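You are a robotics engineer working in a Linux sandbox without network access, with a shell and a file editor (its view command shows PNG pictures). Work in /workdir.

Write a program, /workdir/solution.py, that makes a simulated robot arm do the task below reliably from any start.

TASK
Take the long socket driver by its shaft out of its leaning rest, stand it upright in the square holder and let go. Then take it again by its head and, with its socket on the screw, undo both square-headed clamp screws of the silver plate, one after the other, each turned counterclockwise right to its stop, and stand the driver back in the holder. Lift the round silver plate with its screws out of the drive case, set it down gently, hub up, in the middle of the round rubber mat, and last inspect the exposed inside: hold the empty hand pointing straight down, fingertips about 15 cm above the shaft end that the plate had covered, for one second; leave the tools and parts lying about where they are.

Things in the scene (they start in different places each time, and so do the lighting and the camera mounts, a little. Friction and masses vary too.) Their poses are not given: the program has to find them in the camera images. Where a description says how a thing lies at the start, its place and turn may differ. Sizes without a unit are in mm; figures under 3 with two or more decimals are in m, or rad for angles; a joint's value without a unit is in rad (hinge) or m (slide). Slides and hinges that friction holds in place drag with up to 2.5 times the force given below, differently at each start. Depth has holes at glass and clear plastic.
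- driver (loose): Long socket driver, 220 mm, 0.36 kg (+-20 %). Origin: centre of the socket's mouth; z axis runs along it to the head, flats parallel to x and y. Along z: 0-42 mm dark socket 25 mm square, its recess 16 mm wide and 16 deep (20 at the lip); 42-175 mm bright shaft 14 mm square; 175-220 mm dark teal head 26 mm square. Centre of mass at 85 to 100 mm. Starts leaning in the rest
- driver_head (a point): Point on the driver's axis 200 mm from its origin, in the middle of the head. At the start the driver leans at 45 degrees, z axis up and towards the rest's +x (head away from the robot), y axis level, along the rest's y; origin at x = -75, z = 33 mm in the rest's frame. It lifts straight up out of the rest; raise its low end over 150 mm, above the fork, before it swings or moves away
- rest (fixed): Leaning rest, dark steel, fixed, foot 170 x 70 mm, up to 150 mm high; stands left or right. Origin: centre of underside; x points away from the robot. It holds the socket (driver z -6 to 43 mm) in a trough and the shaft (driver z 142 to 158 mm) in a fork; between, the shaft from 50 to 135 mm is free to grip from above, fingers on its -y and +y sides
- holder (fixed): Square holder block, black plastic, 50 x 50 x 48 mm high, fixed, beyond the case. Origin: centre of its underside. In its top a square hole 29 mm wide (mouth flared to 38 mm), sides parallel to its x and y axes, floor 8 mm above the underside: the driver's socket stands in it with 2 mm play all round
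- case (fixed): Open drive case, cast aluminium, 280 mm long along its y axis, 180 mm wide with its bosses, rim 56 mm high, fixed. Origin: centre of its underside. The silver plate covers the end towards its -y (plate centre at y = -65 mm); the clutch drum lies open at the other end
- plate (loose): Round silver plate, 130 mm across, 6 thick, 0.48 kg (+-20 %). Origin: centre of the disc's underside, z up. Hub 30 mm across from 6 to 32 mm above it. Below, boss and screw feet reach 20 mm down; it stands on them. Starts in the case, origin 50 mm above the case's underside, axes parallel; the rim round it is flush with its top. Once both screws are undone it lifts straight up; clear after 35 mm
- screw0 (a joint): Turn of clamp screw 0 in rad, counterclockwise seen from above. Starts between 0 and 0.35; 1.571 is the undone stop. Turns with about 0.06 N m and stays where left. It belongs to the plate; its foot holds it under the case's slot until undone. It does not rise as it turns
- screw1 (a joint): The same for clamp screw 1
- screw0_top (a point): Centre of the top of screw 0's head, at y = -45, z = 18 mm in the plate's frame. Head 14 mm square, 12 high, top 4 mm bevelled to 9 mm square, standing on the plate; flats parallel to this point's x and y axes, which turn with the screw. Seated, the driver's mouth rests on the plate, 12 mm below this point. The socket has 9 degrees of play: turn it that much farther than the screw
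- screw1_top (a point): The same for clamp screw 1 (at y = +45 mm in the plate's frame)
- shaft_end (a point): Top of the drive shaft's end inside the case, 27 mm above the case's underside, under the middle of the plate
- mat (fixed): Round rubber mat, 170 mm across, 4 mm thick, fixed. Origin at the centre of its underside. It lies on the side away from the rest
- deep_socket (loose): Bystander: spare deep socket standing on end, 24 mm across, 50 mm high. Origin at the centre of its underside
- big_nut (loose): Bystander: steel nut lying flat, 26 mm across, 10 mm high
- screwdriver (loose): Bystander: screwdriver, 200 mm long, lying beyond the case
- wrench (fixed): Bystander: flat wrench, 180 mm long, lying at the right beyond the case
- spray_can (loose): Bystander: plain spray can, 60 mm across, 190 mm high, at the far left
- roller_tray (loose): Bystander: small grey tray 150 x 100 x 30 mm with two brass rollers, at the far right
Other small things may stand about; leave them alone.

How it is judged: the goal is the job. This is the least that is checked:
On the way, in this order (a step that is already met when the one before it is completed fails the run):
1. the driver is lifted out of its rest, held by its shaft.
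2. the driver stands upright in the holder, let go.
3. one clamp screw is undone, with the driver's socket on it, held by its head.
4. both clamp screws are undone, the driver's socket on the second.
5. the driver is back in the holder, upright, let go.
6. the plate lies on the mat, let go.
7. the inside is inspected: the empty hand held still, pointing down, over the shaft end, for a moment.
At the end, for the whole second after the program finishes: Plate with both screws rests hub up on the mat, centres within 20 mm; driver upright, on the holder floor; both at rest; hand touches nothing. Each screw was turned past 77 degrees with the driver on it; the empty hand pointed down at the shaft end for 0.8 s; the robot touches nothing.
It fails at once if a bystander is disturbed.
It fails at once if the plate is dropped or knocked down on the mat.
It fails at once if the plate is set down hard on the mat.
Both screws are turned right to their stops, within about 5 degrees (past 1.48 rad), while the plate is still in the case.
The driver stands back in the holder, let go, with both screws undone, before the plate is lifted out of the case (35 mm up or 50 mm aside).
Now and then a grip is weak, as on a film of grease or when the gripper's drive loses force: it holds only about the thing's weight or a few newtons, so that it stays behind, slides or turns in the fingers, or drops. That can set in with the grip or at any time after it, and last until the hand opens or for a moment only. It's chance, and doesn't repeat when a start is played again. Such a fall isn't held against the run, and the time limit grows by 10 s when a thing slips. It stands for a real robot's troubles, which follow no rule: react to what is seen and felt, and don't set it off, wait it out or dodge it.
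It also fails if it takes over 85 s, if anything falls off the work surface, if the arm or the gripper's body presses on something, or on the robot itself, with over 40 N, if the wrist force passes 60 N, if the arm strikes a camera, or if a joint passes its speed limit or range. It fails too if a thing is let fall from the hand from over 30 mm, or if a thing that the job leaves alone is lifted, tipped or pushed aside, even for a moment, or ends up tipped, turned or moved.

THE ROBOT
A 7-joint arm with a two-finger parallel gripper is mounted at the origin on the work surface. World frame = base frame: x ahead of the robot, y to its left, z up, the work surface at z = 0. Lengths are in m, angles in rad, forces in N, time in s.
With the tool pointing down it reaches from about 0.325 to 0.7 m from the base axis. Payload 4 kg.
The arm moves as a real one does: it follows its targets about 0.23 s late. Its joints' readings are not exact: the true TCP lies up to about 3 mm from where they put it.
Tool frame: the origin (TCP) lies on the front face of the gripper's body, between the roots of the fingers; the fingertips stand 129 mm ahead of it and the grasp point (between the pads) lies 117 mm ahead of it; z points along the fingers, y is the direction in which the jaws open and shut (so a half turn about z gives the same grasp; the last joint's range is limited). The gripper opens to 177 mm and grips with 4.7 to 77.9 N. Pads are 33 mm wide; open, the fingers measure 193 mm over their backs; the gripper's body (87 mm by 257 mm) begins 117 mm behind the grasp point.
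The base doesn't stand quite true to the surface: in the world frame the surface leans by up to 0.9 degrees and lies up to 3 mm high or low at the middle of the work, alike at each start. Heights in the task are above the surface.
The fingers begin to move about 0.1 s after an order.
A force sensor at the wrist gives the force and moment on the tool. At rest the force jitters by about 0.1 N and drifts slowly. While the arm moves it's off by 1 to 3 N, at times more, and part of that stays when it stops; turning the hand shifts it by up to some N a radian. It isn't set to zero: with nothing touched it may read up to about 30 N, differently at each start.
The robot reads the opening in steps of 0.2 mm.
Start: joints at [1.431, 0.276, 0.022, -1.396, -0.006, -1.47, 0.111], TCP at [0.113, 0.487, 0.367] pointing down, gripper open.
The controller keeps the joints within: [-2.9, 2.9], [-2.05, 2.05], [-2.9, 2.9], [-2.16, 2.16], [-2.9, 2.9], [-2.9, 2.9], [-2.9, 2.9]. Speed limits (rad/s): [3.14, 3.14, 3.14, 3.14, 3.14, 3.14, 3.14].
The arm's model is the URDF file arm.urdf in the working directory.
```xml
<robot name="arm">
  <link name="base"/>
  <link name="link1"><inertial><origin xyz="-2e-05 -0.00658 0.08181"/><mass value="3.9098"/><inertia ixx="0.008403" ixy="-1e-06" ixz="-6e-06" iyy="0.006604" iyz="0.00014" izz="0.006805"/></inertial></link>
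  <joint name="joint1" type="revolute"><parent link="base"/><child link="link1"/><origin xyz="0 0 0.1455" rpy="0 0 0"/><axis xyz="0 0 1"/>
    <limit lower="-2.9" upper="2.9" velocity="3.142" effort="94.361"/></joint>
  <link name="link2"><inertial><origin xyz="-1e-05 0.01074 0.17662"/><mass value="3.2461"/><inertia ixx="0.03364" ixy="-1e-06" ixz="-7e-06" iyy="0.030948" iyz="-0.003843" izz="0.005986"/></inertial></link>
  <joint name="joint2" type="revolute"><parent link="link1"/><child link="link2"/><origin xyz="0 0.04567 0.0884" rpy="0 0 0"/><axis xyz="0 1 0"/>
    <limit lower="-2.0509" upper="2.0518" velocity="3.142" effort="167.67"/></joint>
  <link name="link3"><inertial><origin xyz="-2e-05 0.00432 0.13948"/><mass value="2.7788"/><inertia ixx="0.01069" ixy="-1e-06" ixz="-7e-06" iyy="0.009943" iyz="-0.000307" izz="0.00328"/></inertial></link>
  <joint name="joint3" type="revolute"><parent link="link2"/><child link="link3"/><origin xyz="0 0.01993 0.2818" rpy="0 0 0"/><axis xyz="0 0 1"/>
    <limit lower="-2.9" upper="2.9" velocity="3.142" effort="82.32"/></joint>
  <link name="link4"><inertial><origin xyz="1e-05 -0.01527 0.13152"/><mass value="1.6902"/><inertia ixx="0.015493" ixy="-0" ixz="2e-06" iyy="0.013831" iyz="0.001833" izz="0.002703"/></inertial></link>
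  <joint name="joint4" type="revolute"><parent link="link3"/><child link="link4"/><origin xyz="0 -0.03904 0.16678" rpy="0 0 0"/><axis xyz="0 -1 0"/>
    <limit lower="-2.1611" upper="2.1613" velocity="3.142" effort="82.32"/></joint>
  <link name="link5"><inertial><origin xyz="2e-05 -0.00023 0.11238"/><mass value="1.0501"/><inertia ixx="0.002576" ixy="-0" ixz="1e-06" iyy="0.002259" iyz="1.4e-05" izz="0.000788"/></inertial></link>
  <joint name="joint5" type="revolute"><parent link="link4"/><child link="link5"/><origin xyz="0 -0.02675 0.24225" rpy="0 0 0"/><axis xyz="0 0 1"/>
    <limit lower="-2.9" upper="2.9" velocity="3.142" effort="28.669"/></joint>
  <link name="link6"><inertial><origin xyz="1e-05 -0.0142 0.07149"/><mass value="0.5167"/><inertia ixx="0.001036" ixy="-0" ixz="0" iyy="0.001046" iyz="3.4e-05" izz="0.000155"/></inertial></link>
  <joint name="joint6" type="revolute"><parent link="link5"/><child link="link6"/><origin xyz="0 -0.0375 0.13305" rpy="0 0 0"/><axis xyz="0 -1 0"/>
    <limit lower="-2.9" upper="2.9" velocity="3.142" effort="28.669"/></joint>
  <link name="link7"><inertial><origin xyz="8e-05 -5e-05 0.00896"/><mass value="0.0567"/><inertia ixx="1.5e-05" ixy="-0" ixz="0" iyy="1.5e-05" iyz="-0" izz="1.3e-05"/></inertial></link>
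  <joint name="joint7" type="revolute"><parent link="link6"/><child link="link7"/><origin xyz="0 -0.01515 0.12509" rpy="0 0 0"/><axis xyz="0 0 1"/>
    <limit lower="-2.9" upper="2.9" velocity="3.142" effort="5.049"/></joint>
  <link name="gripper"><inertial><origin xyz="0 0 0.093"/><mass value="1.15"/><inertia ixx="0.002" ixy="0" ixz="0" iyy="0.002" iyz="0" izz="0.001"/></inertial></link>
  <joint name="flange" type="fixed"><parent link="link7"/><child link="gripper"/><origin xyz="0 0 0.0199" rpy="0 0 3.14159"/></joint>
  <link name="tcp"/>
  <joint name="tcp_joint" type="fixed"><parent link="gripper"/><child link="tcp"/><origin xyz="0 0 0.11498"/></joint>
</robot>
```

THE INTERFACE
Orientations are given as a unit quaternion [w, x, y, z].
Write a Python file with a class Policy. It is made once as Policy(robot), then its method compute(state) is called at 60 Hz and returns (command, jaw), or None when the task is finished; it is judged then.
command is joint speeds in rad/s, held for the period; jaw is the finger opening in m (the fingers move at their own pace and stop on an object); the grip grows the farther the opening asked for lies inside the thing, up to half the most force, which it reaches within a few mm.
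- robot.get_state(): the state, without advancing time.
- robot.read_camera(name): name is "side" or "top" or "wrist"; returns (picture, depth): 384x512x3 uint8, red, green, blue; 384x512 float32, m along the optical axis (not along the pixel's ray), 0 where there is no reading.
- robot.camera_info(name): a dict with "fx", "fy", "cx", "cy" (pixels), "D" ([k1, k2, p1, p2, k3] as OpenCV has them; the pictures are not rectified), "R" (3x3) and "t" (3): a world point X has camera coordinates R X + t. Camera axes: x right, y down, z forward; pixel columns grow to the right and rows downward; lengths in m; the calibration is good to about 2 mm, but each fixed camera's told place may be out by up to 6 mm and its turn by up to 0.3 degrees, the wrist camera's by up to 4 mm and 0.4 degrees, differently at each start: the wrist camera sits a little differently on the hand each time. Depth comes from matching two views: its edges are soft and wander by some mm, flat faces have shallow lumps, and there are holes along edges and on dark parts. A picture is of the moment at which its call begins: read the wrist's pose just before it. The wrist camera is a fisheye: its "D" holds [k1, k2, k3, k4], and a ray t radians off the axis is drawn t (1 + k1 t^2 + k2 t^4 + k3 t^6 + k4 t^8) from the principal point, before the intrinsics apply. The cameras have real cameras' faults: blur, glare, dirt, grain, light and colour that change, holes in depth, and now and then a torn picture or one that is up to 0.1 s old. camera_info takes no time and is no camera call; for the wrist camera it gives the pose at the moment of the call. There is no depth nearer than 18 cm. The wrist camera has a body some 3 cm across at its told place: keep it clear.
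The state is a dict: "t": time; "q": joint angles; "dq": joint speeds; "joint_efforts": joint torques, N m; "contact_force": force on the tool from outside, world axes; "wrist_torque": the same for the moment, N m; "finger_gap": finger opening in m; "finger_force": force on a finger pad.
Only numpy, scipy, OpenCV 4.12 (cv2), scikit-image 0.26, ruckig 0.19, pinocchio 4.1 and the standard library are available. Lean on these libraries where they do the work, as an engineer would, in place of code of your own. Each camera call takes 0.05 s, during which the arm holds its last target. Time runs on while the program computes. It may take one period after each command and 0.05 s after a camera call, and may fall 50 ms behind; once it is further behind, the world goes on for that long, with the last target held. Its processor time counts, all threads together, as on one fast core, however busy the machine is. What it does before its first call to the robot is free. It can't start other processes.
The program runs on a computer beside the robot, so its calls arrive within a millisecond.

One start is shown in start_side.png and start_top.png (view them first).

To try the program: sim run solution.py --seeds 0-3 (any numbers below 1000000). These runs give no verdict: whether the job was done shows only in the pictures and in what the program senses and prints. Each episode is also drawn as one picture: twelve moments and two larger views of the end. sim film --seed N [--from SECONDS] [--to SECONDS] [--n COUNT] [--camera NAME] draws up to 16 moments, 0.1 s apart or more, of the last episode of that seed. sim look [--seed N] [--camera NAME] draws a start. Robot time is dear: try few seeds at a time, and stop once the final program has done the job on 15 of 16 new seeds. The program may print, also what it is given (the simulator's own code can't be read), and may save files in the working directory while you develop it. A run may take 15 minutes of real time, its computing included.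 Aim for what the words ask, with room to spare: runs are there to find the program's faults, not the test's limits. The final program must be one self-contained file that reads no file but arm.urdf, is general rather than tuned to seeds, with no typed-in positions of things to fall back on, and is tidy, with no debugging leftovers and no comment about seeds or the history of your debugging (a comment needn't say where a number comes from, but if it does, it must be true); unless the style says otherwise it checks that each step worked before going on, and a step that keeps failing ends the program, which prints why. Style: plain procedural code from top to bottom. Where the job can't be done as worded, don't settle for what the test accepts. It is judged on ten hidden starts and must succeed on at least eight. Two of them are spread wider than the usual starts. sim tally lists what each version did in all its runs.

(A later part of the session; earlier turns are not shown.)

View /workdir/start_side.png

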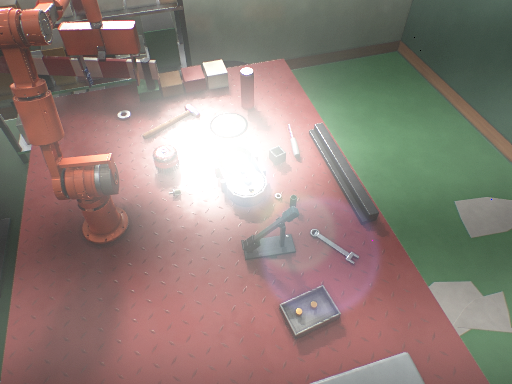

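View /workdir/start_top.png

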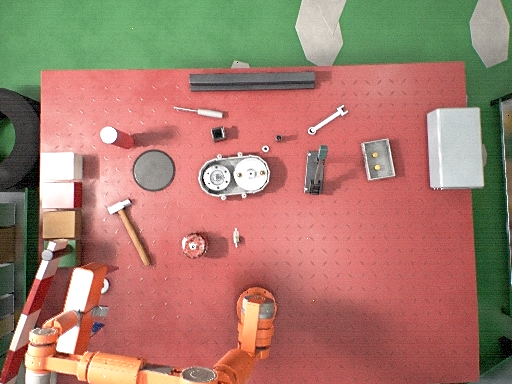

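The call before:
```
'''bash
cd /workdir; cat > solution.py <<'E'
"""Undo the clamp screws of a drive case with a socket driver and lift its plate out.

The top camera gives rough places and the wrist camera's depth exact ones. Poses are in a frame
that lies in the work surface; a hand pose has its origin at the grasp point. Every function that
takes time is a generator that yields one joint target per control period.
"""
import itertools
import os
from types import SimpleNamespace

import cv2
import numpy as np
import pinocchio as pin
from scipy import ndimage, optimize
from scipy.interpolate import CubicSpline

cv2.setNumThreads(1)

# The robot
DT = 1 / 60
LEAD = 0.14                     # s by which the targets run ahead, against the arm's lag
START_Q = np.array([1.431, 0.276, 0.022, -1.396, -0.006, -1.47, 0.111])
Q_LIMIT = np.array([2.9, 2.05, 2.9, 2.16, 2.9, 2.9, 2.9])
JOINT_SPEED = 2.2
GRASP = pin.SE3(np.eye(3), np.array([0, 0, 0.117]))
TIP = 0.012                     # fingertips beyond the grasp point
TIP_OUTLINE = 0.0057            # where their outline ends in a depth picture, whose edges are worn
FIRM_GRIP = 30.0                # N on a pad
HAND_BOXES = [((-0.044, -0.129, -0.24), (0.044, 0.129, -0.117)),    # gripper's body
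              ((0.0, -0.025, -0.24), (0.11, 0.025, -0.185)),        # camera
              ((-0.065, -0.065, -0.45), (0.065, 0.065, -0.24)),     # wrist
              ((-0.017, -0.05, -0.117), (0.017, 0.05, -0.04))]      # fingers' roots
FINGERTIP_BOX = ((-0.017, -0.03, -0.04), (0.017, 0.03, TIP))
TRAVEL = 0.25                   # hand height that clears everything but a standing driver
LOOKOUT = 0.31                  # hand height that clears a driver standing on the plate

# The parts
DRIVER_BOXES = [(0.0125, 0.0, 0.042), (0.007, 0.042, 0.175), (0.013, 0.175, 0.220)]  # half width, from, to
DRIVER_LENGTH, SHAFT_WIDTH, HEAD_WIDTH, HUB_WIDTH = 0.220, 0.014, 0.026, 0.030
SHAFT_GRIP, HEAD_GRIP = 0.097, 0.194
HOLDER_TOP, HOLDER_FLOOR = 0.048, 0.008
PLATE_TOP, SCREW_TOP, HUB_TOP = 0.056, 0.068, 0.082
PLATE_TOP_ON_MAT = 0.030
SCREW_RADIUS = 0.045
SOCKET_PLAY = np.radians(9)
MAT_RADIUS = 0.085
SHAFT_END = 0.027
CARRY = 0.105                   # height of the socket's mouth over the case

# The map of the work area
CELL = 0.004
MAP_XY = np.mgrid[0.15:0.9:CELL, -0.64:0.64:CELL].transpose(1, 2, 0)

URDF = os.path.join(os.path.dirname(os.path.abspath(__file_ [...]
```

    flat = undistort(pixels, intrinsics(info), np.asarray(info["D"], float))
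    return np.dstack([flat.reshape(384, 512, 2), np.ones((384, 512))])


def told_pose(info):
    return pin.SE3(np.asarray(info["R"]), np.asarray(info["t"])).inverse()


def photograph(name, count=2):
    """The mean of a few pictures of a camera, with the arm at rest."""
    state, info = rig.robot.get_state(), rig.robot.camera_info(name)
    pictures, depths = zip(*(rig.robot.read_camera(name) for _ in range(count)))
    if name not in rig.rays:
        rig.rays[name] = pixel_rays(info)
    depths = np.array(depths)
    seen = depths > 0
    depth = (depths.sum(0) / np.maximum(seen.sum(0), 1)).astype(np.float32)
    depth[np.any(seen & (np.abs(depths - depth) > 0.015), axis=0)] = 0
    return SimpleNamespace(name=name, info=info, q=state["q"], gap=state["finger_gap"], depth=depth,
                           picture=np.mean(pictures, axis=0, dtype=np.float32))


def look(count=2):
    """Let the arm settle, then photograph with the wrist camera."""
    yield from wait(0.15)
    for _ in range(30):
        if np.abs(rig.state["dq"]).max() < 0.02:
            break
        yield from step(rig.q)
    return photograph("wrist", count)


def camera_pose(view):
    if view.name == "wrist":
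        return hand_at(view.q) * rig.mount
    return rig.surface.actInv(told_pose(view.info))


def point_image(view):
    return apply(camera_pose(view), rig.rays[view.name] * view.depth[..., None])


def points_of(view):
    return point_image(view)[view.depth > 0]


def scene_points(view):
    """The points of a wrist view that are in the work area and not on the fingers."""
    points = points_of(view)
    points = points[(length(points[:, :2]) > 0.25) & (points[:, 2] > -0.02)]
    x, y, z = apply(hand_at(view.q).inverse(), points).T
    beside = abs(y) - view.gap / 2
    return points[~((abs(x) < 0.028) & (z < TIP + 0.002) & (beside > -0.002) & (beside < 0.04))]


def sample(view, image, points, interpolation=cv2.INTER_LINEAR):
    """An image's values where a two-dimensional array of points appears in it."""
    local = apply(camera_pose(view).inverse(), points)
    flat = local[..., :2] / np.maximum(local[..., 2:], 1e-3)
    radius = length(flat) + 1e-12
    d = view.info["D"]
    if len(d) == 4:
        angle = np.arctan(radius)
        scale = angle / radius * np.polyval([d[3], d[2], d[1], d[0], 1], angle ** 2)
    else:
        scale = np.polyval([d[4], d[1], d[0], 1], np.minimum(radius, 1) ** 2)
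    matrix = intrinsics(view.info)
    pixels = (flat * scale[..., None] * matrix.diagonal()[:2] + matrix[:2, 2]).astype(np.float32)
    return cv2.remap(image, pixels[..., 0], pixels[..., 1], interpolation, borderMode=cv2.BORDER_REPLICATE)


def level_plane(xy, z):
    return np.dstack([xy, np.full(xy.shape[:2], z)])


def fill_holes(image, holes):
    nearest = ndimage.distance_transform_edt(holes, return_distances=False, return_indices=True)
    return image[tuple(nearest)]


def height_image(view):
    return fill_holes(point_image(view)[..., 2].astype(np.float32), view.depth == 0)


def fit_plane(points, centre, bands):
    """Slopes, and height at centre, of the plane that most points lie in, and the share that do."""
    basis = np.c_[points[:, :2] - centre, np.ones(len(points))]
    plane = np.array([0, 0, np.median(points[:, 2])])
    for band in bands:
        keep = np.abs(basis @ plane - points[:, 2]) < band
        plane = np.linalg.lstsq(basis[keep], points[keep, 2], rcond=None)[0]
    return plane, keep.mean()


def fit_surface(points, centre, radius):
    points = points[(np.abs(points[:, 2]) < 0.03) & (length(points[:, :2] - centre) < radius)][::5]
    if len(points) < 200:
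        raise Failure("the work surface is not seen")
    return fit_plane(points, centre, (0.012, 0.006, 0.004, 0.003))[0]


def plane_pose(plane, centre):
    return shift(*centre, plane[2]) * turn(x=np.arctan(plane[1]), y=-np.arctan(plane[0]))


# ================================================================ the map
def cells_of(points):
    cells = np.round((points[:, :2] - MAP_XY[0, 0]) / CELL).astype(int)
    return tuple(np.clip(cells, 0, np.array(MAP_XY.shape[:2]) - 1).T)


def height_map(points, fill=True):
    points = points[points[:, 2] < 0.24]
    heights = np.full(MAP_XY.shape[:2], -1, np.float32)
    np.maximum.at(heights, cells_of(points), points[:, 2].astype(np.float32))
    return np.maximum(fill_holes(heights, heights == -1) if fill else heights, -0.005)


def add_to_map(view):
    scene.heights = np.maximum(scene.heights, height_map(scene_points(view), fill=False))


def distance_map(xy):
    return length(MAP_XY - xy)


def mapped_obstacles(centre):
    """Tops of the mapped things around a place, without those right at it."""
    around = (scene.heights > 0.02) & (distance_map(centre) > 0.045) & (distance_map(centre) < 0.5)
    return np.c_[MAP_XY[around], scene.heights[around]][::2]


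def match_shape(heights, shape, size, yaws, allowed):
    """Place and yaw at which a shape's heights best fit a map."""
    n = int(size / CELL)
    u, v = np.mgrid[-n:n + 1, -n:n + 1] * CELL
    best = (np.inf,)
    for yaw in np.radians(yaws):
        model, weight = shape(np.cos(yaw) * u + np.sin(yaw) * v, np.cos(yaw) * v - np.sin(yaw) * u)
        model, weight = model.astype(np.float32), (weight / weight.sum()).astype(np.float32)
        misfit = (cv2.filter2D(heights ** 2, -1, weight) - 2 * cv2.filter2D(heights, -1, weight * model)
                  + (weight * model ** 2).sum())
        misfit[~allowed] = np.inf
        cell = np.unravel_index(misfit.argmin(), misfit.shape)
        if misfit[cell] < best[0]:
            best = (misfit[cell], MAP_XY[cell], yaw)
    return best[1:]


def case_shape(x, y):
    from_plate, from_spine = np.hypot(x, y), np.hypot(x, y - np.clip(y, 0, 0.13))
    parts = [from_plate < 0.013, from_plate < 0.068, np.hypot(x, y - 0.13) < 0.05, from_spine < 0.072]
    return np.select(parts, [0.078, PLATE_TOP, 0.043, 0.03], 0), from_spine < 0.1


def holder_shape(x, y):
    out = np.maximum(abs(x), abs(y))
    return np.select([out < 0.014, out < 0.026], [0.015, 0.04], 0), out < 0.04


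def leaning_driver_shape(x, y):
    ridge, beside = abs(y) < 0.006, (abs(y) > 0.028) & (abs(y) < 0.04)
    return np.where(ridge, 0.11 + x, 0), (abs(x) < 0.07) & (ridge | beside)


def match_holder(heights):
    beyond = (MAP_XY[..., 0] > scene.plate[0] + 0.04) & (distance_map(scene.plate) < 0.35) & (distance_map(0) < 0.8)
    return match_shape(heights, holder_shape, 0.06, [-30, 0, 30], beyond)[0]


def survey_from_above():
    scene.top, scene.side = photograph("top"), photograph("side", 1)
    middle = MAP_XY.mean(axis=(0, 1))
    rig.surface = plane_pose(fit_surface(points_of(scene.top), middle, 0.35), middle) * shift(*-middle)
    scene.heights = height_map(points_of(scene.top))
    in_reach = (distance_map(0) > 0.3) & (distance_map(0) < 0.78)
    yaws = np.arange(-48, 49, 8)
    scene.plate, scene.plate_yaw = match_shape(scene.heights, case_shape, 0.24, yaws, in_reach)
    scene.holder = match_holder(scene.heights)
    scene.rest, scene.rest_yaw = match_shape(scene.heights, leaning_driver_shape, 0.09, yaws, in_reach)


# ================================================================ finding the mat
def mat_evidence(view):
    """For each map cell, how well a dull disc of the mat's size stands out around it (up to 1)."""
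    red, green, blue = sample(view, view.picture, level_plane(MAP_XY, 0.004)).transpose(2, 0, 1)
    slopes = np.gradient(cv2.GaussianBlur(1.3 * red - 0.5 * (green + blue), (0, 0), 1.2))
    norm = np.hypot(*slopes) + 1.0
    offsets = np.mgrid[-26:27, -26:27] * CELL
    radius = np.hypot(*offsets) + 1e-9
    ring = np.exp(-0.5 * ((radius - MAT_RADIUS) / 0.003) ** 2)
    return sum(cv2.filter2D(slope / norm, -1, (ring * offset / radius / ring.sum()).astype(np.float32))
               for slope, offset in zip(slopes, offsets))


def find_mat(view):
    """The mat's centre, picked by all three cameras and placed by the wrist's; None if unclear."""
    close, top, side = (mat_evidence(each) for each in (view, scene.top, scene.side))
    votes = sum(ndimage.maximum_filter(each, 5) for each in (close, top, side))
    flat = ndimage.uniform_filter(scene.heights, 25) < 0.012
    away = (MAP_XY[..., 1] - scene.plate[1]) * (scene.rest[1] - scene.plate[1]) < 0
    votes[~(flat & away)] = 0
    if votes.max() < 1.0:
        return None
    around = distance_map(MAP_XY[np.unravel_index(votes.argmax(), votes.shape)]) < 0.03
    best = close * around if close[around].max() > 0.5 else (top + side) * around
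    return MAP_XY[best > 0.9 * best.max()].mean(axis=0)


# ================================================================ measuring the plate and the holder
def outline(view, heights, centre, size, level, plane):
    """Places, taken to lie at height plane, of the largest blob near centre that stands above level."""
    xy = np.mgrid[-size:size:0.0005, -size:size:0.0005].transpose(1, 2, 0) + centre
    blobs, count = ndimage.label(ndimage.binary_fill_holes(sample(view, heights, level_plane(xy, plane)) > level))
    if count == 0:
        return np.zeros((0, 2))
    return xy[blobs == 1 + np.bincount(blobs.ravel())[1:].argmax()]


def width_of(places):
    return np.sqrt(len(places)) * 0.0005


def squareness(places):
    """Complex number whose angle is four times the yaw of a square blob."""
    spokes = (places - places.mean(axis=0)) @ [1, 1j]
    return -np.mean(spokes ** 4 / (np.abs(spokes) ** 2 + 1e-12))


def screw_place(centre, yaw, index):
    return centre + (2 * index - 1) * SCREW_RADIUS * np.array([-np.sin(yaw), np.cos(yaw)])


def measure_plate(view):
    """Centre and yaw of the plate in the case, and its screws' squareness; None if unclear."""
    heights, centre = height_image(view), scene.plate
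    for size in (0.035, 0.025):
        hub = outline(view, heights, centre, size, SCREW_TOP + 0.004, HUB_TOP - 0.005)
        if not 0.021 < width_of(hub) < 0.033:
            return None
        centre = hub.mean(axis=0)
    places, squares = [], []
    for index in (0, 1):
        place = screw_place(centre, scene.plate_yaw, index)
        for size in (0.018, 0.013):
            head = outline(view, heights, place, size, PLATE_TOP + 0.005, PLATE_TOP + 0.0065)
            if not 0.009 < width_of(head) < 0.02:
                return None
            place = head.mean(axis=0)
        places.append(place)
        squares.append(squareness(head))
    across = places[1] - places[0]
    if abs(length(across) - 2 * SCREW_RADIUS) > 0.004:
        return None
    return (centre + sum(places)) / 3, bearing(across) - np.pi / 2, np.array(squares)


def fingertip_depth(view):
    """How far beyond the grasp point the fingers' outline ends, with the mount as it is believed."""
    points = apply(hand_at(view.q).inverse(), points_of(view))
    eye = rig.mount.translation
    tips = []
    for side in (-1, 1):
        finger = points[(abs(points[:, 0]) < 0.03) & (abs(side * points[:, 1] - view.gap / 2 - 0.005) < 0.02)
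                        & (points[:, 2] > -0.06) & (points[:, 2] < 0.03)]
        middle = finger[(finger[:, 2] > -0.035) & (finger[:, 2] < -0.008)]
        if len(middle) < 100:
            continue
        flank = np.percentile(middle[:, 0], 90)
        on_pad = abs(middle[:, 0] - flank + 0.017) < 0.011
        if on_pad.sum() < 20:
            continue
        rays = finger - eye
        entry = np.maximum((flank - eye[0]) / rays[:, 0], (np.median(middle[on_pad, 1]) - eye[1]) / rays[:, 1])
        hits = eye + rays * entry[:, None]
        tips.append(np.percentile(hits[abs(hits[:, 0] - flank + 0.015) < 0.013, 2], 97))
    return np.mean(tips) if tips else TIP_OUTLINE


def calibrate(views):
    """Correct the camera's mount and the surface from two views of the plate half a turn apart."""
    planes = np.array([fit_surface(points_of(view), scene.plate, 0.22) for view in views])
    to_hand = hand_at(views[0].q).rotation.T
    lean = (planes[0] - planes[1]) / 2
    rig.mount = turn(*to_hand @ [-lean[1], lean[0], 0]) * rig.mount
    rig.surface = rig.surface * plane_pose(planes.mean(axis=0), scene.plate) * shift(*-scene.plate)
    plates = [measure_plate(view) for view in views]
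    if any(plate is None for plate in plates):
        return False
    rig.mount = shift(*to_hand @ np.r_[(plates[1][0] - plates[0][0]) / 2, 0]) * rig.mount
    scene.plate, scene.plate_yaw, squares = ((first + second) / 2 for first, second in zip(*plates))
    scene.screw_turns = np.clip(nearest_alike(np.angle(squares) / 4 - scene.plate_yaw, 0.175), 0, 0.35)
    return True


def measure_holder(view):
    heights, centre = height_image(view), scene.holder
    for size in (0.055, 0.04):
        block = outline(view, heights, centre, size, HOLDER_TOP / 2, HOLDER_TOP)
        if not 0.046 < width_of(block) < 0.055:
            return False
        centre = block.mean(axis=0)
    scene.holder, scene.holder_yaw = centre, np.angle(squareness(block)) / 4
    return True


def plate_around(points, xy):
    """Pose of the plate's top face, x along its screws, if its hub is near xy; else None."""
    points = points[length(points[:, :2] - xy) < 0.1]
    for _ in range(3):
        radius = length(points[:, :2] - xy)
        ring = points[(radius > 0.025) & (radius < 0.052)]
        if len(ring) < 150:
            return None
        plane, share = fit_plane(ring, xy, (0.03, 0.012, 0.006, 0.003, 0.0025))
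        face = plane_pose(plane, xy)
        local = apply(face.inverse(), points)
        hub = local[(abs(local[:, 2] - (HUB_TOP - PLATE_TOP)) < 0.004) & (length(local[:, :2]) < 0.035)]
        if len(hub) < 40 or share < 0.4:
            return None
        face = face * shift(*hub[:, :2].mean(axis=0))
        xy = face.translation[:2]
    local = apply(face.inverse(), points)
    screws = local[(abs(local[:, 2] - 0.01) < 0.004) & (abs(length(local[:, :2]) - SCREW_RADIUS) < 0.009)]
    if share < 0.7 or len(screws) < 10 or not 0.007 < hub[:, :2].std(axis=0).mean() < 0.01:
        return None
    return face * turn(z=np.angle(np.sum((screws[:, :2] @ [1, 1j]) ** 2)) / 2)


def find_plate(view, expected):
    """The plate, lying hub up anywhere in a view; the bumps nearest to expected are tried first."""
    points = scene_points(view)
    points = points[points[:, 2] > 0.012]
    heights = height_map(points, fill=False)
    bumps = MAP_XY[(heights == ndimage.maximum_filter(heights, 7)) & (heights > 0.035)
                   & (heights > ndimage.uniform_filter(heights, 21) + 0.012)]
    for xy in [expected, *bumps[np.argsort(length(bumps - expected))][:50]]:
        plate = plate_around(points, xy)
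        if plate is not None:
            return plate
    return None


# ================================================================ measuring the driver
def driver_misfit(driver, points, eye):
    """Distance of each point from those faces of the driver that are turned to the camera."""
    inverse = driver.inverse()
    local, eye = apply(inverse, points), apply(inverse, eye)
    distances = []
    for half, start, end in DRIVER_BOXES:
        low, high = np.array([-half, -half, start]), np.array([half, half, end])
        outside = np.hstack([low - local, local - high])
        facing = np.concatenate([low - eye, eye - high]) > 0
        distances.append(np.hypot(length(np.maximum(outside, 0)), np.minimum(outside[:, facing].max(axis=1), 0)))
    return np.min(distances, axis=0)


def seen_through(view, driver):
    """Share of the driver's body, at a supposed pose, through which the camera sees farther things."""
    probes = apply(driver, [[(x * (half - 0.004), y * (half - 0.004), z) for x, y in ((1, 0), (-1, 0), (0, 1), (0, -1))]
                            for half, start, end in DRIVER_BOXES for z in np.arange(start + 0.004, end - 0.003, 0.004)])
    seen = sample(view, view.depth, probes, cv2.INTER_NEAREST)
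    return np.mean(seen > apply(camera_pose(view).inverse(), probes)[..., 2] + 0.008)


def fit_driver(view, points, guess, freedoms):
    """Fit the driver to points; the columns of freedoms are its allowed twists about its middle.

    Returns a score that compares fits to the same points, zero for a bad fit, and the pose.
    """
    def pose_for(amounts):
        return guess * shift(z=0.11) * pin.exp6(freedoms @ amounts) * shift(z=-0.11)

    eye = camera_pose(view).translation
    local = apply(guess.inverse(), points)
    points = points[(length(local[:, :2]) < 0.05) & (abs(local[:, 2] - 0.11) < 0.16)]
    amounts = np.zeros(freedoms.shape[1])
    for band in (0.012, 0.006, 0.003):
        near = points[driver_misfit(pose_for(amounts), points, eye) < 1.5 * band]
        near = near[::1 + len(near) // 500]
        if len(near) < 30:
            return 0, guess
        amounts = optimize.least_squares(
            lambda a: np.r_[driver_misfit(pose_for(a), near, eye), 0.1 * a], amounts,
            loss="cauchy", f_scale=band / 2, max_nfev=12, xtol=1e-3, ftol=1e-3).x
    driver = pose_for(amounts)
    closeness = np.maximum(1 - (driver_misfit(driver, points, eye) / 0.003) ** 2, 0)
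    along = apply(driver.inverse(), points[closeness > 0])[:, 2]
    cover = np.mean(np.histogram(along, 22, (0, DRIVER_LENGTH))[0] >= 3)
    clash = seen_through(view, driver)
    return closeness.sum() * (1 - clash) ** 4 * (cover > 0.35 and clash < 0.15), driver


def best_fit(view, points, guesses, freedoms):
    score, driver = max((fit_driver(view, points, guess, freedoms) for guess in guesses),
                        key=lambda fit: fit[0], default=(0, None))
    return driver if score else None


def find_leaning_driver(view):
    points = scene_points(view)
    yaws = np.degrees(scene.rest_yaw) + np.arange(-20, 21, 5)
    place, yaw = match_shape(height_map(points), leaning_driver_shape, 0.09, yaws, distance_map(scene.rest) < 0.04)
    guess = upright(place, 0.1, yaw) * turn(y=np.pi / 4) * shift(z=-0.095)
    freedoms = np.c_[np.eye(6)[:, :3], np.r_[0, 0, 0, 10 * guess.rotation[2]]]
    return best_fit(view, points[points[:, 2] > 0.03], [guess * shift(z=z) for z in (-0.008, 0.008)], freedoms)


def find_held_driver(view):
    """The driver's pose in the hand, in which it can slide and swing between the pads; None if unclear."""
    hand = hand_at(view.q)
    points = scene_points(view)
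    local = apply(hand.inverse(), points)
    points = points[(abs(local[:, 1]) < 0.016) & (length(local) < 0.24)]
    x, y, z = scene.in_hand.rotation
    freedoms = np.c_[np.r_[x, 0, 0, 0], np.r_[z, 0, 0, 0], np.r_[0, 0, 0, 10 * y]]
    driver = best_fit(view, points, [hand * scene.in_hand], freedoms)
    if driver is None or length(hand.actInv(driver).translation - scene.in_hand.translation) > 0.004:
        guesses = [hand * turn(y=swing) * scene.in_hand * shift(z=slide)
                   for swing in np.radians([0, -15, 15, -30, 30, -50, 50]) for slide in (0, -0.02, 0.02)]
        driver = best_fit(view, points, guesses, freedoms)
    return None if driver is None else hand.actInv(driver)


def find_standing_driver(view, xy, floor):
    """Pose of the driver if it stands upright on a floor near xy, from the top of its head; else None."""
    top = floor + DRIVER_LENGTH
    points = scene_points(view)
    points = points[(length(points[:, :2] - xy) < 0.025) & (abs(points[:, 2] - top) < 0.02)]
    if len(points) < 50 or abs(np.percentile(points[:, 2], 70) - top) > 0.006:
        return None
    head = outline(view, height_image(view), xy, 0.03, top - 0.013, top - 0.006)
    if not 0.022 < width_of(head) < 0.031:
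        return None
    return upright(head.mean(axis=0), floor, np.angle(squareness(head)) / 4)


def rod_guesses(points):
    """Driver poses along the straight rod that holds most of the points."""
    points = points[::1 + len(points) // 1500]
    best, rod = 0, None
    for a, b in np.random.default_rng(0).choice(points, (400, 2)):
        if 0.05 < length(b - a) < 0.23:
            axis = (b - a) / length(b - a)
            along = (points - (a + b) / 2) @ axis
            near = (length(np.cross(points - a, axis)) < 0.014) & (abs(along) < 0.2)
            filled = np.sqrt(np.histogram(along[near], 40, (-0.2, 0.2))[0]).sum()
            if filled > best:
                best, rod = filled, points[near]
    if rod is None:
        return []
    middle = rod.mean(axis=0)
    axis = np.linalg.svd(rod - middle, full_matrices=False)[2][0]
    low, high = np.percentile((rod - middle) @ axis, [1, 99])
    return [pointing_along(middle + start * axis - [0, 0, 0.008], axis) * turn(z=roll)
            for start in (low, high - DRIVER_LENGTH) for roll in (0, np.pi / 4)]


def tealness(view, driver, z):
    patch = apply(driver, [[(x, y, z + dz) for x in (-0.006, 0.006) for y in (-0.006, 0.006)]
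                           for dz in np.linspace(-0.012, 0.012, 7)])
    red, green, blue = sample(view, view.picture, patch).mean(axis=(0, 1))
    return (green - red) / (red + green + blue + 30)


def find_loose_driver(view, guesses):
    """The driver anywhere in a view, among the points that were not there at the start; None if unseen."""
    points = scene_points(view)
    points = points[(points[:, 2] > 0.006) & (points[:, 2] < 0.29) & (length(points[:, :2]) < 0.85)
                    & (abs(points[:, 1]) < 0.55)]
    before = ndimage.maximum_filter(scene.heights, 2)
    before[distance_map(scene.rest) < 0.11] = 0.006
    new = points[points[:, 2] > before[cells_of(points)] + 0.006]
    if len(new) < 50:
        return None
    freedoms = np.diag([1, 1, 1, 10, 10, 40.0])
    driver = best_fit(view, new, guesses + rod_guesses(new), freedoms)
    if driver is None:
        return None
    if driver.rotation[2, 2] < -0.9 or driver.rotation[2, 2] < 0.9 and \
            tealness(view, driver, 0.022) > tealness(view, driver, 0.198):
        driver = driver * shift(z=DRIVER_LENGTH) * turn(y=np.pi)
    return best_fit(view, points, [driver], freedoms) or driver


# ================================================================ the job: survey
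def survey():
    """Find the things, calibrate the wrist camera, and measure the plate, the screws and the holder."""
    yield from wait(0.1)
    survey_from_above()
    fingers = photograph("wrist", 3)
    rig.mount = hand_at(fingers.q).actInv(rig.surface.actInv(told_pose(fingers.info)))
    rig.mount = shift(z=np.clip(TIP_OUTLINE - fingertip_depth(fingers), -0.005, 0.005)) * rig.mount
    rig.jaw = 0.11
    route, side = [pointing_down(scene.plate, TRAVEL, scene.plate_yaw + np.pi / 2)], 1
    for _ in range(3):
        first, between, second = (pointing_down(scene.plate, 0.115, scene.plate_yaw + side * quarters * np.pi / 2)
                                  for quarters in (1, 0, -1))
        yield from travel(*route, first)
        views = [(yield from look(3))]
        yield from travel(between, second)
        views.append((yield from look(3)))
        if calibrate(views):
            break
        route, side = [], -side
    else:
        raise Failure("the plate and its screws are not seen")
    scene.shaft_end, scene.case_yaw = scene.plate, scene.plate_yaw
    for _ in range(3):
        yield from travel(pointing_down(scene.holder - [rig.mount.translation[0], 0], 0.115, 0))
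        view = yield from look()
        if measure_holder(view):
            break
        scene.holder = match_holder(height_map(scene_points(view)))
    else:
        raise Failure("the holder is not seen")
    for each in (*views, view):
        add_to_map(each)
    say("measured the plate, its screws and the holder")


# ================================================================ the job: driver by its shaft
def holder_yaw_for(in_hand):
    """The driver's yaw in the holder that suits a grasp best; None if the hand cannot put it there."""
    obstacles, options = mapped_obstacles(scene.holder), []
    for yaw in scene.holder_yaw + np.pi / 2 * np.arange(-2, 2):
        low, high = (upright(scene.holder, z, yaw) * in_hand.inverse() for z in (0, HOLDER_TOP + 0.02))
        if reachable(low, high):
            room = clearance(low, obstacles)
            if room > 0.005:
                options.append((length(easy_joints(high) - START_Q * [0, 1, 1, 1, 1, 1, 0]) + 0.03 / room, yaw))
    return min(options)[1] if options else None


def plan_shaft_grasp(view, driver):
    """A free grasp of a fallen driver's shaft from which it can be stood in the holder; None if none."""
    points = scene_points(view)
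    local = apply(driver.inverse(), points)
    off_axis = length(local - np.clip(local, 0, [0, 0, DRIVER_LENGTH]))
    obstacles = points[(points[:, 2] > 0.007) & (off_axis > 0.021) & (off_axis < 0.4)]
    obstacles = obstacles[::1 + len(obstacles) // 5000]
    corners = [(x, 0, TIP) for x in (-0.017, 0.017)]
    for slant, along, rise, flip in itertools.product(np.radians([45, 55, 65, 75, 88]),
                                                      (SHAFT_GRIP, 0.11, 0.085, 0.125, 0.07, 0.14),
                                                      (0, 0.006), (0, np.pi)):
        hand = driver * shift(z=along) * turn(y=-slant) * turn(x=np.pi) * turn(z=flip)
        lowest = apply(hand, corners)[:, 2].min()
        rise = max(rise, 0.003 - lowest)
        deep_enough = lowest + rise < hand.translation[2] - 0.004
        head_is_free = (DRIVER_LENGTH - along) * np.cos(slant) < 0.098
        hand = shift(z=rise) * hand
        if (deep_enough and head_is_free and reachable(hand, at_height(hand, TRAVEL))
                and clearance(hand, obstacles, [FINGERTIP_BOX]) > 0.002 and clearance(hand, obstacles) > 0.008
                and holder_yaw_for(hand.actInv(driver)) is not None):
            return hand
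    return None


def take_by_shaft(driver, hand):
    """From up high, grasp the driver's shaft at a hand pose and lift it clear of everything."""
    rig.jaw = 0.042
    yield from travel(at_height(hand, TRAVEL), shift(z=0.03) * hand)
    yield from move(hand, limit=10)
    yield from wait(0.1)
    yield from grip(SHAFT_WIDTH)
    seen = hand_now().actInv(driver)
    axis = seen.rotation[:, 2]
    scene.in_hand = hand.actInv(driver)
    scene.in_hand.translation = (seen.translation + 0.1 * (axis - scene.in_hand.rotation[:, 2])) * [1, 0, 1]
    yield from lift(TRAVEL - hand.translation[2], pace=0.75)
    say("holding the driver by its shaft")


def take_from_rest():
    rig.jaw = 0.07
    yield from travel(at_height(hand_at(rig.q), TRAVEL), pointing_down(scene.rest, TRAVEL, scene.rest_yaw))
    for _ in range(3):
        view = yield from look()
        driver = find_leaning_driver(view)
        if driver is not None:
            break
    else:
        raise Failure("the driver is not seen in its rest")
    add_to_map(view)
    scene.in_rest = driver
    yield from take_by_shaft(driver, shift(z=-0.003) * driver * shift(z=SHAFT_GRIP) * turn(y=-np.pi / 4) * turn(x=np.pi))


def check_held_driver():
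    """Measure the driver in the hand; True if it is not where it was thought to be."""
    seen = find_held_driver((yield from look()))
    if seen is None:
        say("the driver is not seen clearly in the hand")
        return False
    moved = length(seen.translation - scene.in_hand.translation)
    scene.in_hand = seen
    if moved > 0.004:
        say(f"the driver has shifted in the fingers, its mouth by {moved * 1000:.0f} mm")
    return moved > 0.004


def seat_driver(xy, yaw, top, floor, speed):
    """Bring the socket's mouth down on a floor past an obstacle's top, searching around if it jams."""
    search = [(0, 0, 0), (0, 0, 0.2), (0, 0, -0.2), (0.003, 0, 0), (-0.003, 0, 0), (0, 0.003, 0), (0, -0.003, 0)]
    for dx, dy, spin in search:
        above = upright(xy + [dx, dy], top + 0.008, yaw + spin)
        for _ in range(3):
            if length(pin.log6(hand_at(rig.q).actInv(hand_for(above))).vector) > 0.0003:
                yield from travel(hand_for(above))
            if not (yield from check_held_driver()):
                break
        yield from travel(hand_for(above), pace=2)
        if not (yield from lower_until_contact(top + 0.008 - floor + 0.007, speed, give=0.002)):
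            yield from check_held_driver()
        driver = hand_now() * scene.in_hand
        if driver.translation[2] < floor + 0.004:
            return
        say(f"the socket jams {(driver.translation[2] - floor) * 1000:.0f} mm short")
        yield from travel(hand_for(at_height(driver, top + 0.008)))
    raise Failure("the socket does not go home")


def stand_in_holder():
    """Carry the held driver to the holder, stand it in it and let go."""
    if rig.held == SHAFT_WIDTH:
        yield from check_held_driver()
        yaw = holder_yaw_for(scene.in_hand)
        if yaw is None:
            raise Failure("the driver cannot be stood in the holder as it is held")
        over = at_height(hand_for(upright(scene.holder, 0, yaw)), TRAVEL)
    else:
        yaw = nearest_alike(scene.holder_yaw, bearing(scene.holder))
        here = (hand_at(rig.q) * scene.in_hand).translation[:2]
        over = hand_for(upright(0.8 * scene.holder + 0.2 * here, CARRY, yaw))
    yield from travel(over, hand_for(upright(scene.holder, HOLDER_TOP + 0.02, yaw)), pace=0.85)
    yield from seat_driver(scene.holder, yaw, HOLDER_TOP + 0.012, HOLDER_FLOOR, speed=0.045)
    yield from set_jaw(0.06)
    scene.stood = True
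    say("stood the driver in the holder")


# ================================================================ the job: driver by its head
def head_grasp():
    """The hand relative to the driver; it leans outwards if the holder is too far to reach otherwise."""
    yaw = nearest_alike(scene.holder_yaw, bearing(scene.holder))
    for lean in np.radians([0, 4, 8, 12, 16, 20]):
        grasp = shift(z=HEAD_GRIP) * turn(y=-lean) * turn(x=np.pi)
        if reachable(upright(scene.holder, 0.08, yaw) * grasp):
            return grasp
    raise Failure("the holder is out of reach")


def see_standing_driver(xy, floor, yaw):
    """Hover over the driver's head and check that it stands there; its pose."""
    yaw = nearest_alike(yaw, bearing(xy))
    hover = upright(xy, floor + 0.058, yaw) * head_grasp()
    rig.jaw = 0.07
    yield from travel(*back_away(hover.translation[2]), hover)
    for _ in range(2):
        driver = find_standing_driver((yield from look()), xy, floor)
        if driver is not None:
            return upright(driver.translation[:2], floor, nearest_alike(yaw_of(driver), yaw))
    raise Slip("the driver does not stand where it should")


def take_by_head(driver):
    rig.jaw = 0.05
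    scene.in_hand = head_grasp().inverse()
    if not (yield from move(hand_for(driver), limit=12)):
        raise Slip("the fingers met the driver's head")
    yield from wait(0.1)
    yield from grip(HEAD_WIDTH)
    yield from lift(0.06, pace=0.75)
    say("holding the driver by its head")


def renew_grip():
    """With the driver standing on a screw, open the fingers and take its head afresh."""
    say("taking a fresh grip")
    yield from check_held_driver()
    driver = hand_now() * scene.in_hand
    yield from set_jaw(0.045)
    scene.in_hand = head_grasp().inverse()
    yield from travel(hand_for(upright(driver.translation[:2], PLATE_TOP, yaw_of(driver))))
    yield from grip(HEAD_WIDTH)


def turn_to_stop(index, locked):
    """Turn the seated driver until its screw meets the stop; False if the grip gives way first.

    locked is the driver's yaw at the screw's zero. The driver presses down so that the plate stays put.
    """
    driver = hand_at(rig.q) * scene.in_hand
    xy, seat = driver.translation[:2], (hand_now() * scene.in_hand).translation[2]
    angle = nearest_alike(yaw_of(driver) - locked, 1.0, 2 * np.pi)
    first, sink, rate, torques = angle, 0.0, 0.0, []
    while True:
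        near_stop = angle > np.pi / 2 - 0.05
        rate += np.clip((0.4 if angle > np.pi / 2 - 0.2 else 1.2) - rate, -4 * DT, 4 * DT)
        angle += rate * DT
        sink = np.clip(sink + 0.002 * DT * (12 - (force() - scene.free_force)[2]), -0.003, 0.005)
        yield from step(joints_for(hand_for(upright(xy, seat - sink, locked + angle)), rig.q))
        now = hand_now() * scene.in_hand
        turned = nearest_alike(yaw_of(now) - locked, 1.0, 2 * np.pi)
        gave_way = grip_is_weak() or rig.state["finger_gap"] > HEAD_WIDTH + 0.002 or now.translation[2] < seat - 0.003
        if not gave_way:
            scene.screw_turns[index] = np.clip(turned - 1.5 * SOCKET_PLAY, scene.screw_turns[index], np.pi / 2)
        if angle > first + 0.05 and not (near_stop and len(torques) > 10):
            torques.append(twist_torque())
        extra = twist_torque() - np.median(torques[-12:]) if torques else 0
        at_stop = extra > 0.22 and turned > np.pi / 2 + SOCKET_PLAY / 2
        if gave_way or at_stop or extra > 0.7 or turned > np.pi / 2 + 0.75:
            break
    say(f"turned {np.degrees(turned):.1f} extra {extra:.2f}")
    rig.q = joints_for(hand_for(upright(xy, now.translation[2], locked + turned)), rig.q)
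    yield from travel(hand_for(upright(xy, now.translation[2] + 0.0005, locked + turned - SOCKET_PLAY)), pace=1.3)
    return at_stop and not gave_way


def undo_screw(index):
    """With the driver held by its head, measure the plate anew, seat the socket and undo a screw."""
    beside = 2 * screw_place(scene.plate, scene.plate_yaw, 1) - scene.plate
    yield from travel(hand_for(upright(beside, CARRY, scene.plate_yaw - np.pi / 2)), pace=0.9)
    for _ in range(2):
        plate = measure_plate((yield from look(3)))
        if plate is not None:
            say(f"plate moved {(plate[0] - scene.plate) * 1000} {np.degrees(plate[1] - scene.plate_yaw):.1f}")
            scene.plate, scene.plate_yaw = plate[:2]
            break
    place = screw_place(scene.plate, scene.plate_yaw, index)
    locked = scene.plate_yaw - np.pi / 2
    yaw = locked + scene.screw_turns[index]
    yield from travel(hand_for(upright(place, CARRY, yaw)), hand_for(upright(place, SCREW_TOP + 0.016, yaw)), pace=0.9)
    scene.free_force = force(6)
    yield from seat_driver(place, yaw, SCREW_TOP + 0.008, PLATE_TOP, speed=0.03)
    for attempt in range(4):
        crooked = length(pin.log6(head_grasp() * scene.in_hand).vector * [1, 1, 1, 0.05, 0.05, 0.05]) > 0.008
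        if attempt or crooked or grip_is_weak():
            yield from renew_grip()
        if (yield from turn_to_stop(index, locked)):
            break
    else:
        raise Failure(f"screw {index} does not come to its stop")
    scene.screws_left.remove(index)
    say(f"screw {index} is at its stop")
    yield from lift(CARRY - PLATE_TOP, pace=0.75)


def recover_driver():
    """Let go and find the driver. Returns where it stands, or None once it is held by its shaft."""
    last = (hand_now() * scene.in_hand * shift(z=0.1)).translation[:2]
    yield from set_jaw(0.05)
    yield from travel(*back_away(LOOKOUT))
    rig.jaw = 0.15
    stands = [upright(scene.holder, HOLDER_FLOOR, scene.holder_yaw)]
    stands += [upright(screw_place(scene.plate, scene.plate_yaw, index), PLATE_TOP, scene.plate_yaw) for index in (0, 1)]
    for xy in (last, scene.plate, scene.rest, scene.plate - (scene.rest - scene.plate) * [0, 1]):
        xy = xy * np.clip(length(xy) - 0.04, 0.4, 0.58) / length(xy)
        yield from travel(pointing_down(xy, LOOKOUT, bearing(xy)))
        driver = find_loose_driver((yield from look()), [scene.in_rest, *stands])
        if driver is not None:
            break
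    else:
        raise Failure("the driver is lost")
    if driver.rotation[2, 2] > 0.985:
        top = apply(driver, [0, 0, DRIVER_LENGTH])
        floor = min((0, HOLDER_FLOOR, PLATE_TOP, SCREW_TOP), key=lambda z: abs(z + DRIVER_LENGTH - top[2]))
        if length(top[:2] - scene.holder) < 0.02 and floor < 0.02:
            return top[:2], HOLDER_FLOOR, scene.holder_yaw
        return top[:2], floor, yaw_of(driver)
    middle = apply(driver, [0, 0, 0.11])
    xy = middle[:2] * np.clip(length(middle[:2]) - 0.04, 0.38, 0.66) / length(middle[:2])
    yield from travel(pointing_down(xy, TRAVEL, bearing(xy)))
    view = yield from look(3)
    driver = find_loose_driver(view, [driver]) or driver
    driver = pointing_along(driver.translation, driver.rotation[:, 2])
    say(f"the driver lies at {driver.translation} {driver.rotation[:, 2]}")
    hand = plan_shaft_grasp(view, driver)
    if hand is None:
        raise Failure("the driver lies where it cannot be grasped")
    yield from take_by_shaft(driver, hand)
    return None


def undo_screws():
    """All the work with the driver, picked up again from wherever a slip leaves it."""
    scene.screws_left, scene.stood = [1, 0], False
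    in_holder = (scene.holder, HOLDER_FLOOR, scene.holder_yaw)
    for attempt in range(6):
        try:
            stands = yield from (recover_driver() if attempt else take_from_rest())
            while True:
                if stands is None:
                    yield from stand_in_holder()
                    stands = in_holder
                driver = yield from see_standing_driver(*stands)
                if stands[1] == HOLDER_FLOOR:
                    scene.stood = True
                    if not scene.screws_left:
                        return
                yield from take_by_head(driver)
                while scene.stood and scene.screws_left:
                    yield from undo_screw(scene.screws_left[0])
                stands = None
        except Slip as reason:
            say(f"slip of the driver: {reason}")
    raise Failure("the driver keeps slipping")


# ================================================================ the job: plate
def best_hand(hands, centre):
    """The first reachable hand pose with ample room around it, or else the roomiest."""
    obstacles = np.r_[mapped_obstacles(centre), [[*scene.holder, z] for z in np.arange(0.1, 0.24, 0.02)]]
    rooms = [min(clearance(hand, obstacles, HAND_BOXES[:3]), 0.05) if reachable(hand) else -1 for hand in hands]
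    if max(rooms) < 0.005:
        raise Failure("there is no room for the hand at the plate")
    return hands[int(np.argmax(rooms))]


def see_plate(xy):
    """Look down from above a place, then from above the case and the mat, until the plate is seen."""
    rig.jaw = 0.12
    for place in (xy, xy, scene.shaft_end, scene.mat):
        here = hand_at(rig.q)
        yaw = yaw_of(here) if length(here.translation[:2] - place) < 0.05 else 0
        yield from travel(at_height(here, TRAVEL + 0.015), pointing_down(place, TRAVEL + 0.015, yaw))
        plate = find_plate((yield from look()), place)
        if plate is not None:
            return plate
    raise Failure("the plate is not seen lying hub up")


def take_plate(plate):
    grasp = shift(z=TIP + 0.005) * turn(x=np.pi)
    hand = best_hand([plate * turn(z=spin) * grasp for spin in np.radians([0, 180, 25, -25, 155, -155])],
                     plate.translation[:2])
    rig.jaw = 0.055
    yield from travel(at_height(hand, 0.21), hand * shift(z=-0.035))
    if not (yield from move(hand, limit=12)):
        raise Slip("the fingers met the plate")
    yield from wait(0.1)
    yield from grip(HUB_WIDTH)
    scene.in_hand = hand_now().actInv(plate)
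    yield from lift(max(0.15 - hand.translation[2], 0.05), pace=0.6)
    say("holding the plate")


def set_plate_on_mat():
    start = yaw_of(hand_at(rig.q) * scene.in_hand)
    spins = np.radians([0, 20, -20, 40, -40, 60, -60, 80, -80])
    hand = best_hand([hand_for(upright(scene.mat, PLATE_TOP_ON_MAT, start + spin)) for spin in spins], scene.mat)
    yield from travel(at_height(hand, hand_at(rig.q).translation[2]), shift(z=0.03) * hand, pace=0.75)
    for _ in range(2):
        view = yield from look()
        plate = plate_around(scene_points(view), hand.translation[:2])
        if plate is not None:
            yaw = yaw_of(hand * scene.in_hand)
            plate = plate * turn(z=yaw - yaw_of(plate))
            say(f"plate in hand {pin.log6(scene.in_hand.actInv(hand_at(view.q).actInv(plate))).vector}")
            scene.in_hand = hand_at(view.q).actInv(plate)
            hand = hand_for(upright(scene.mat, PLATE_TOP_ON_MAT, yaw))
            break
    yield from move(shift(z=0.008) * hand, pace=0.7, limit=8)
    yield from wait(0.15)
    met = yield from lower_until_contact(0.016, speed=0.012, give=0)
    say(f"mat: met {met} at {(hand_now().translation[2] - hand.translation[2]) * 1000:.1f}")
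    yield from set_jaw(0.06)
    say("set the plate down")


def move_plate():
    """Bring the plate from the case to the mat, picking it up again from wherever a slip leaves it."""
    rig.jaw = 0.12
    place = scene.plate
    for _ in range(3):
        yield from travel(pointing_down(place, TRAVEL + 0.015, 0))
        view = yield from look()
        scene.mat = find_mat(view)
        if scene.mat is not None:
            break
        place = scene.plate - [0, 0.2 * np.sign(scene.rest[1] - scene.plate[1])]
    else:
        raise Failure("the mat is not seen")
    plate = find_plate(view, scene.plate) or (yield from see_plate(scene.plate))
    for _ in range(5):
        try:
            yield from take_plate(plate)
            yield from set_plate_on_mat()
        except Slip as reason:
            say(f"slip of the plate: {reason}")
            yield from set_jaw(0.06)
        plate = yield from see_plate(hand_now().translation[:2])
        say(f"plate at {plate.translation} mat {scene.mat}")
        if length(plate.translation - np.r_[scene.mat, PLATE_TOP_ON_MAT]) < 0.01 and plate.rotation[2, 2] > 0.995:
            return
    raise Failure("the plate does not come to lie on the mat")


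def inspect():
    over = pointing_down(scene.shaft_end, SHAFT_END + 0.15 + TIP, yaw_of(hand_at(rig.q)))
    if not reachable(over):
        over = pointing_down(scene.shaft_end, SHAFT_END + 0.15 + TIP, 0)
    yield from travel(at_height(over, TRAVEL + 0.015), over)
    yield from look()
    yield from wait(1.3)
    say("inspected the inside of the case")


def job():
    try:
        yield from survey()
        yield from undo_screws()
        yield from move_plate()
        yield from inspect()
    except Failure as reason:
        say(f"stopped: {reason}")


class Policy:
    def __init__(self, robot):
        rig.robot, rig.rays, rig.recent = robot, {}, []
        rig.surface = pin.SE3.Identity()
        rig.q, rig.sent = START_Q.copy(), START_Q.copy()
        rig.jaw, rig.held = 0.177, None
        self.steps = job()

    def compute(self, state):
        rig.state = state
        rig.recent = rig.recent[-11:] + [state]
        q = next(self.steps, None)
        if q is None:
            return None
        speeds = np.clip((q + LEAD * (q - rig.q) / DT - rig.sent) / DT, -2.8, 2.8)
        rig.q, rig.sent = q, rig.sent + speeds * DT
        return speeds, rig.jaw
E
python - <<'E'
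import pinocchio as pin
print(bool(pin.SE3.Identity()))
E
cat > dev/t7.py <<'E'
import sys,time;sys.path.insert(0,'dev')
from vw import *
np.set_printoptions(precision=4,suppress=True)
log,V=load('L0')
for v in V[3:]:
    use(v);t=time.time();r=None
    if 9<v.t<10: r=S.find_leaning_driver(v).translation;S.scene.in_rest=S.find_leaning_driver(v);r=(r,S.find_loose_driver(v,[]).translation)
    if 11<v.t<16 or 23<v.t<42:
        t0=S.scene.in_hand.copy();r=[t0.actInv(S.find_held_driver(v)).translation]
        for dz,a in [(.006,0),(-.01,.3),(0.005,-.5)]:
            S.scene.in_hand=S.shift(0,0,dz)*S.turn(y=a)*t0;r.append(t0.actInv(S.find_held_driver(v)).translation)
        S.scene.in_hand=t0
        if v.t<13: r.append(S.holder_yaw_for(t0))
    if 21<v.t<22: r=S.find_standing_driver(v,S.scene.holder,.008).translation
    if 45<v.t<47: r=S.find_plate(v,S.scene.plate).translation,S.find_plate(v,np.array([.3,.3])).translation,S.find_mat(v),S.find_loose_driver(v,[S.upright(S.scene.holder,.008,0)]).translation
    if 49<v.t<52: r=S.plate_around(S.scene_points(v),S.hand_at(v.q).translation[:2]).translation,S.hand_at(v.q).translation
    print(round(v.t,1),r,round(time.time()-t,2))
E
python dev/t7.py
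```

```text
True
3.0 None 0.0
5.7 None 0.0
7.5 None 0.0
Traceback (most recent call last):
  File "/workdir/dev/t7.py", line 7, in <module>
    if 9<v.t<10: r=S.find_leaning_driver(v).translation;S.scene.in_rest=S.find_leaning_driver(v);r=(r,S.find_loose_driver(v,[]).translation)
                                                                                                      ~~~~~~~~~~~~~~~~~~~^^^^^^
  File "/workdir/solution.py", line 797, in find_loose_driver
    before[distance_map(scene.rest) < 0.11] = 0.006
    ~~~~~~^^^^^^^^^^^^^^^^^^^^^^^^^^^^^^^^^
IndexError: boolean index did not match indexed array along axis 0; size of axis is 175 but size of corresponding boolean axis is 188
```

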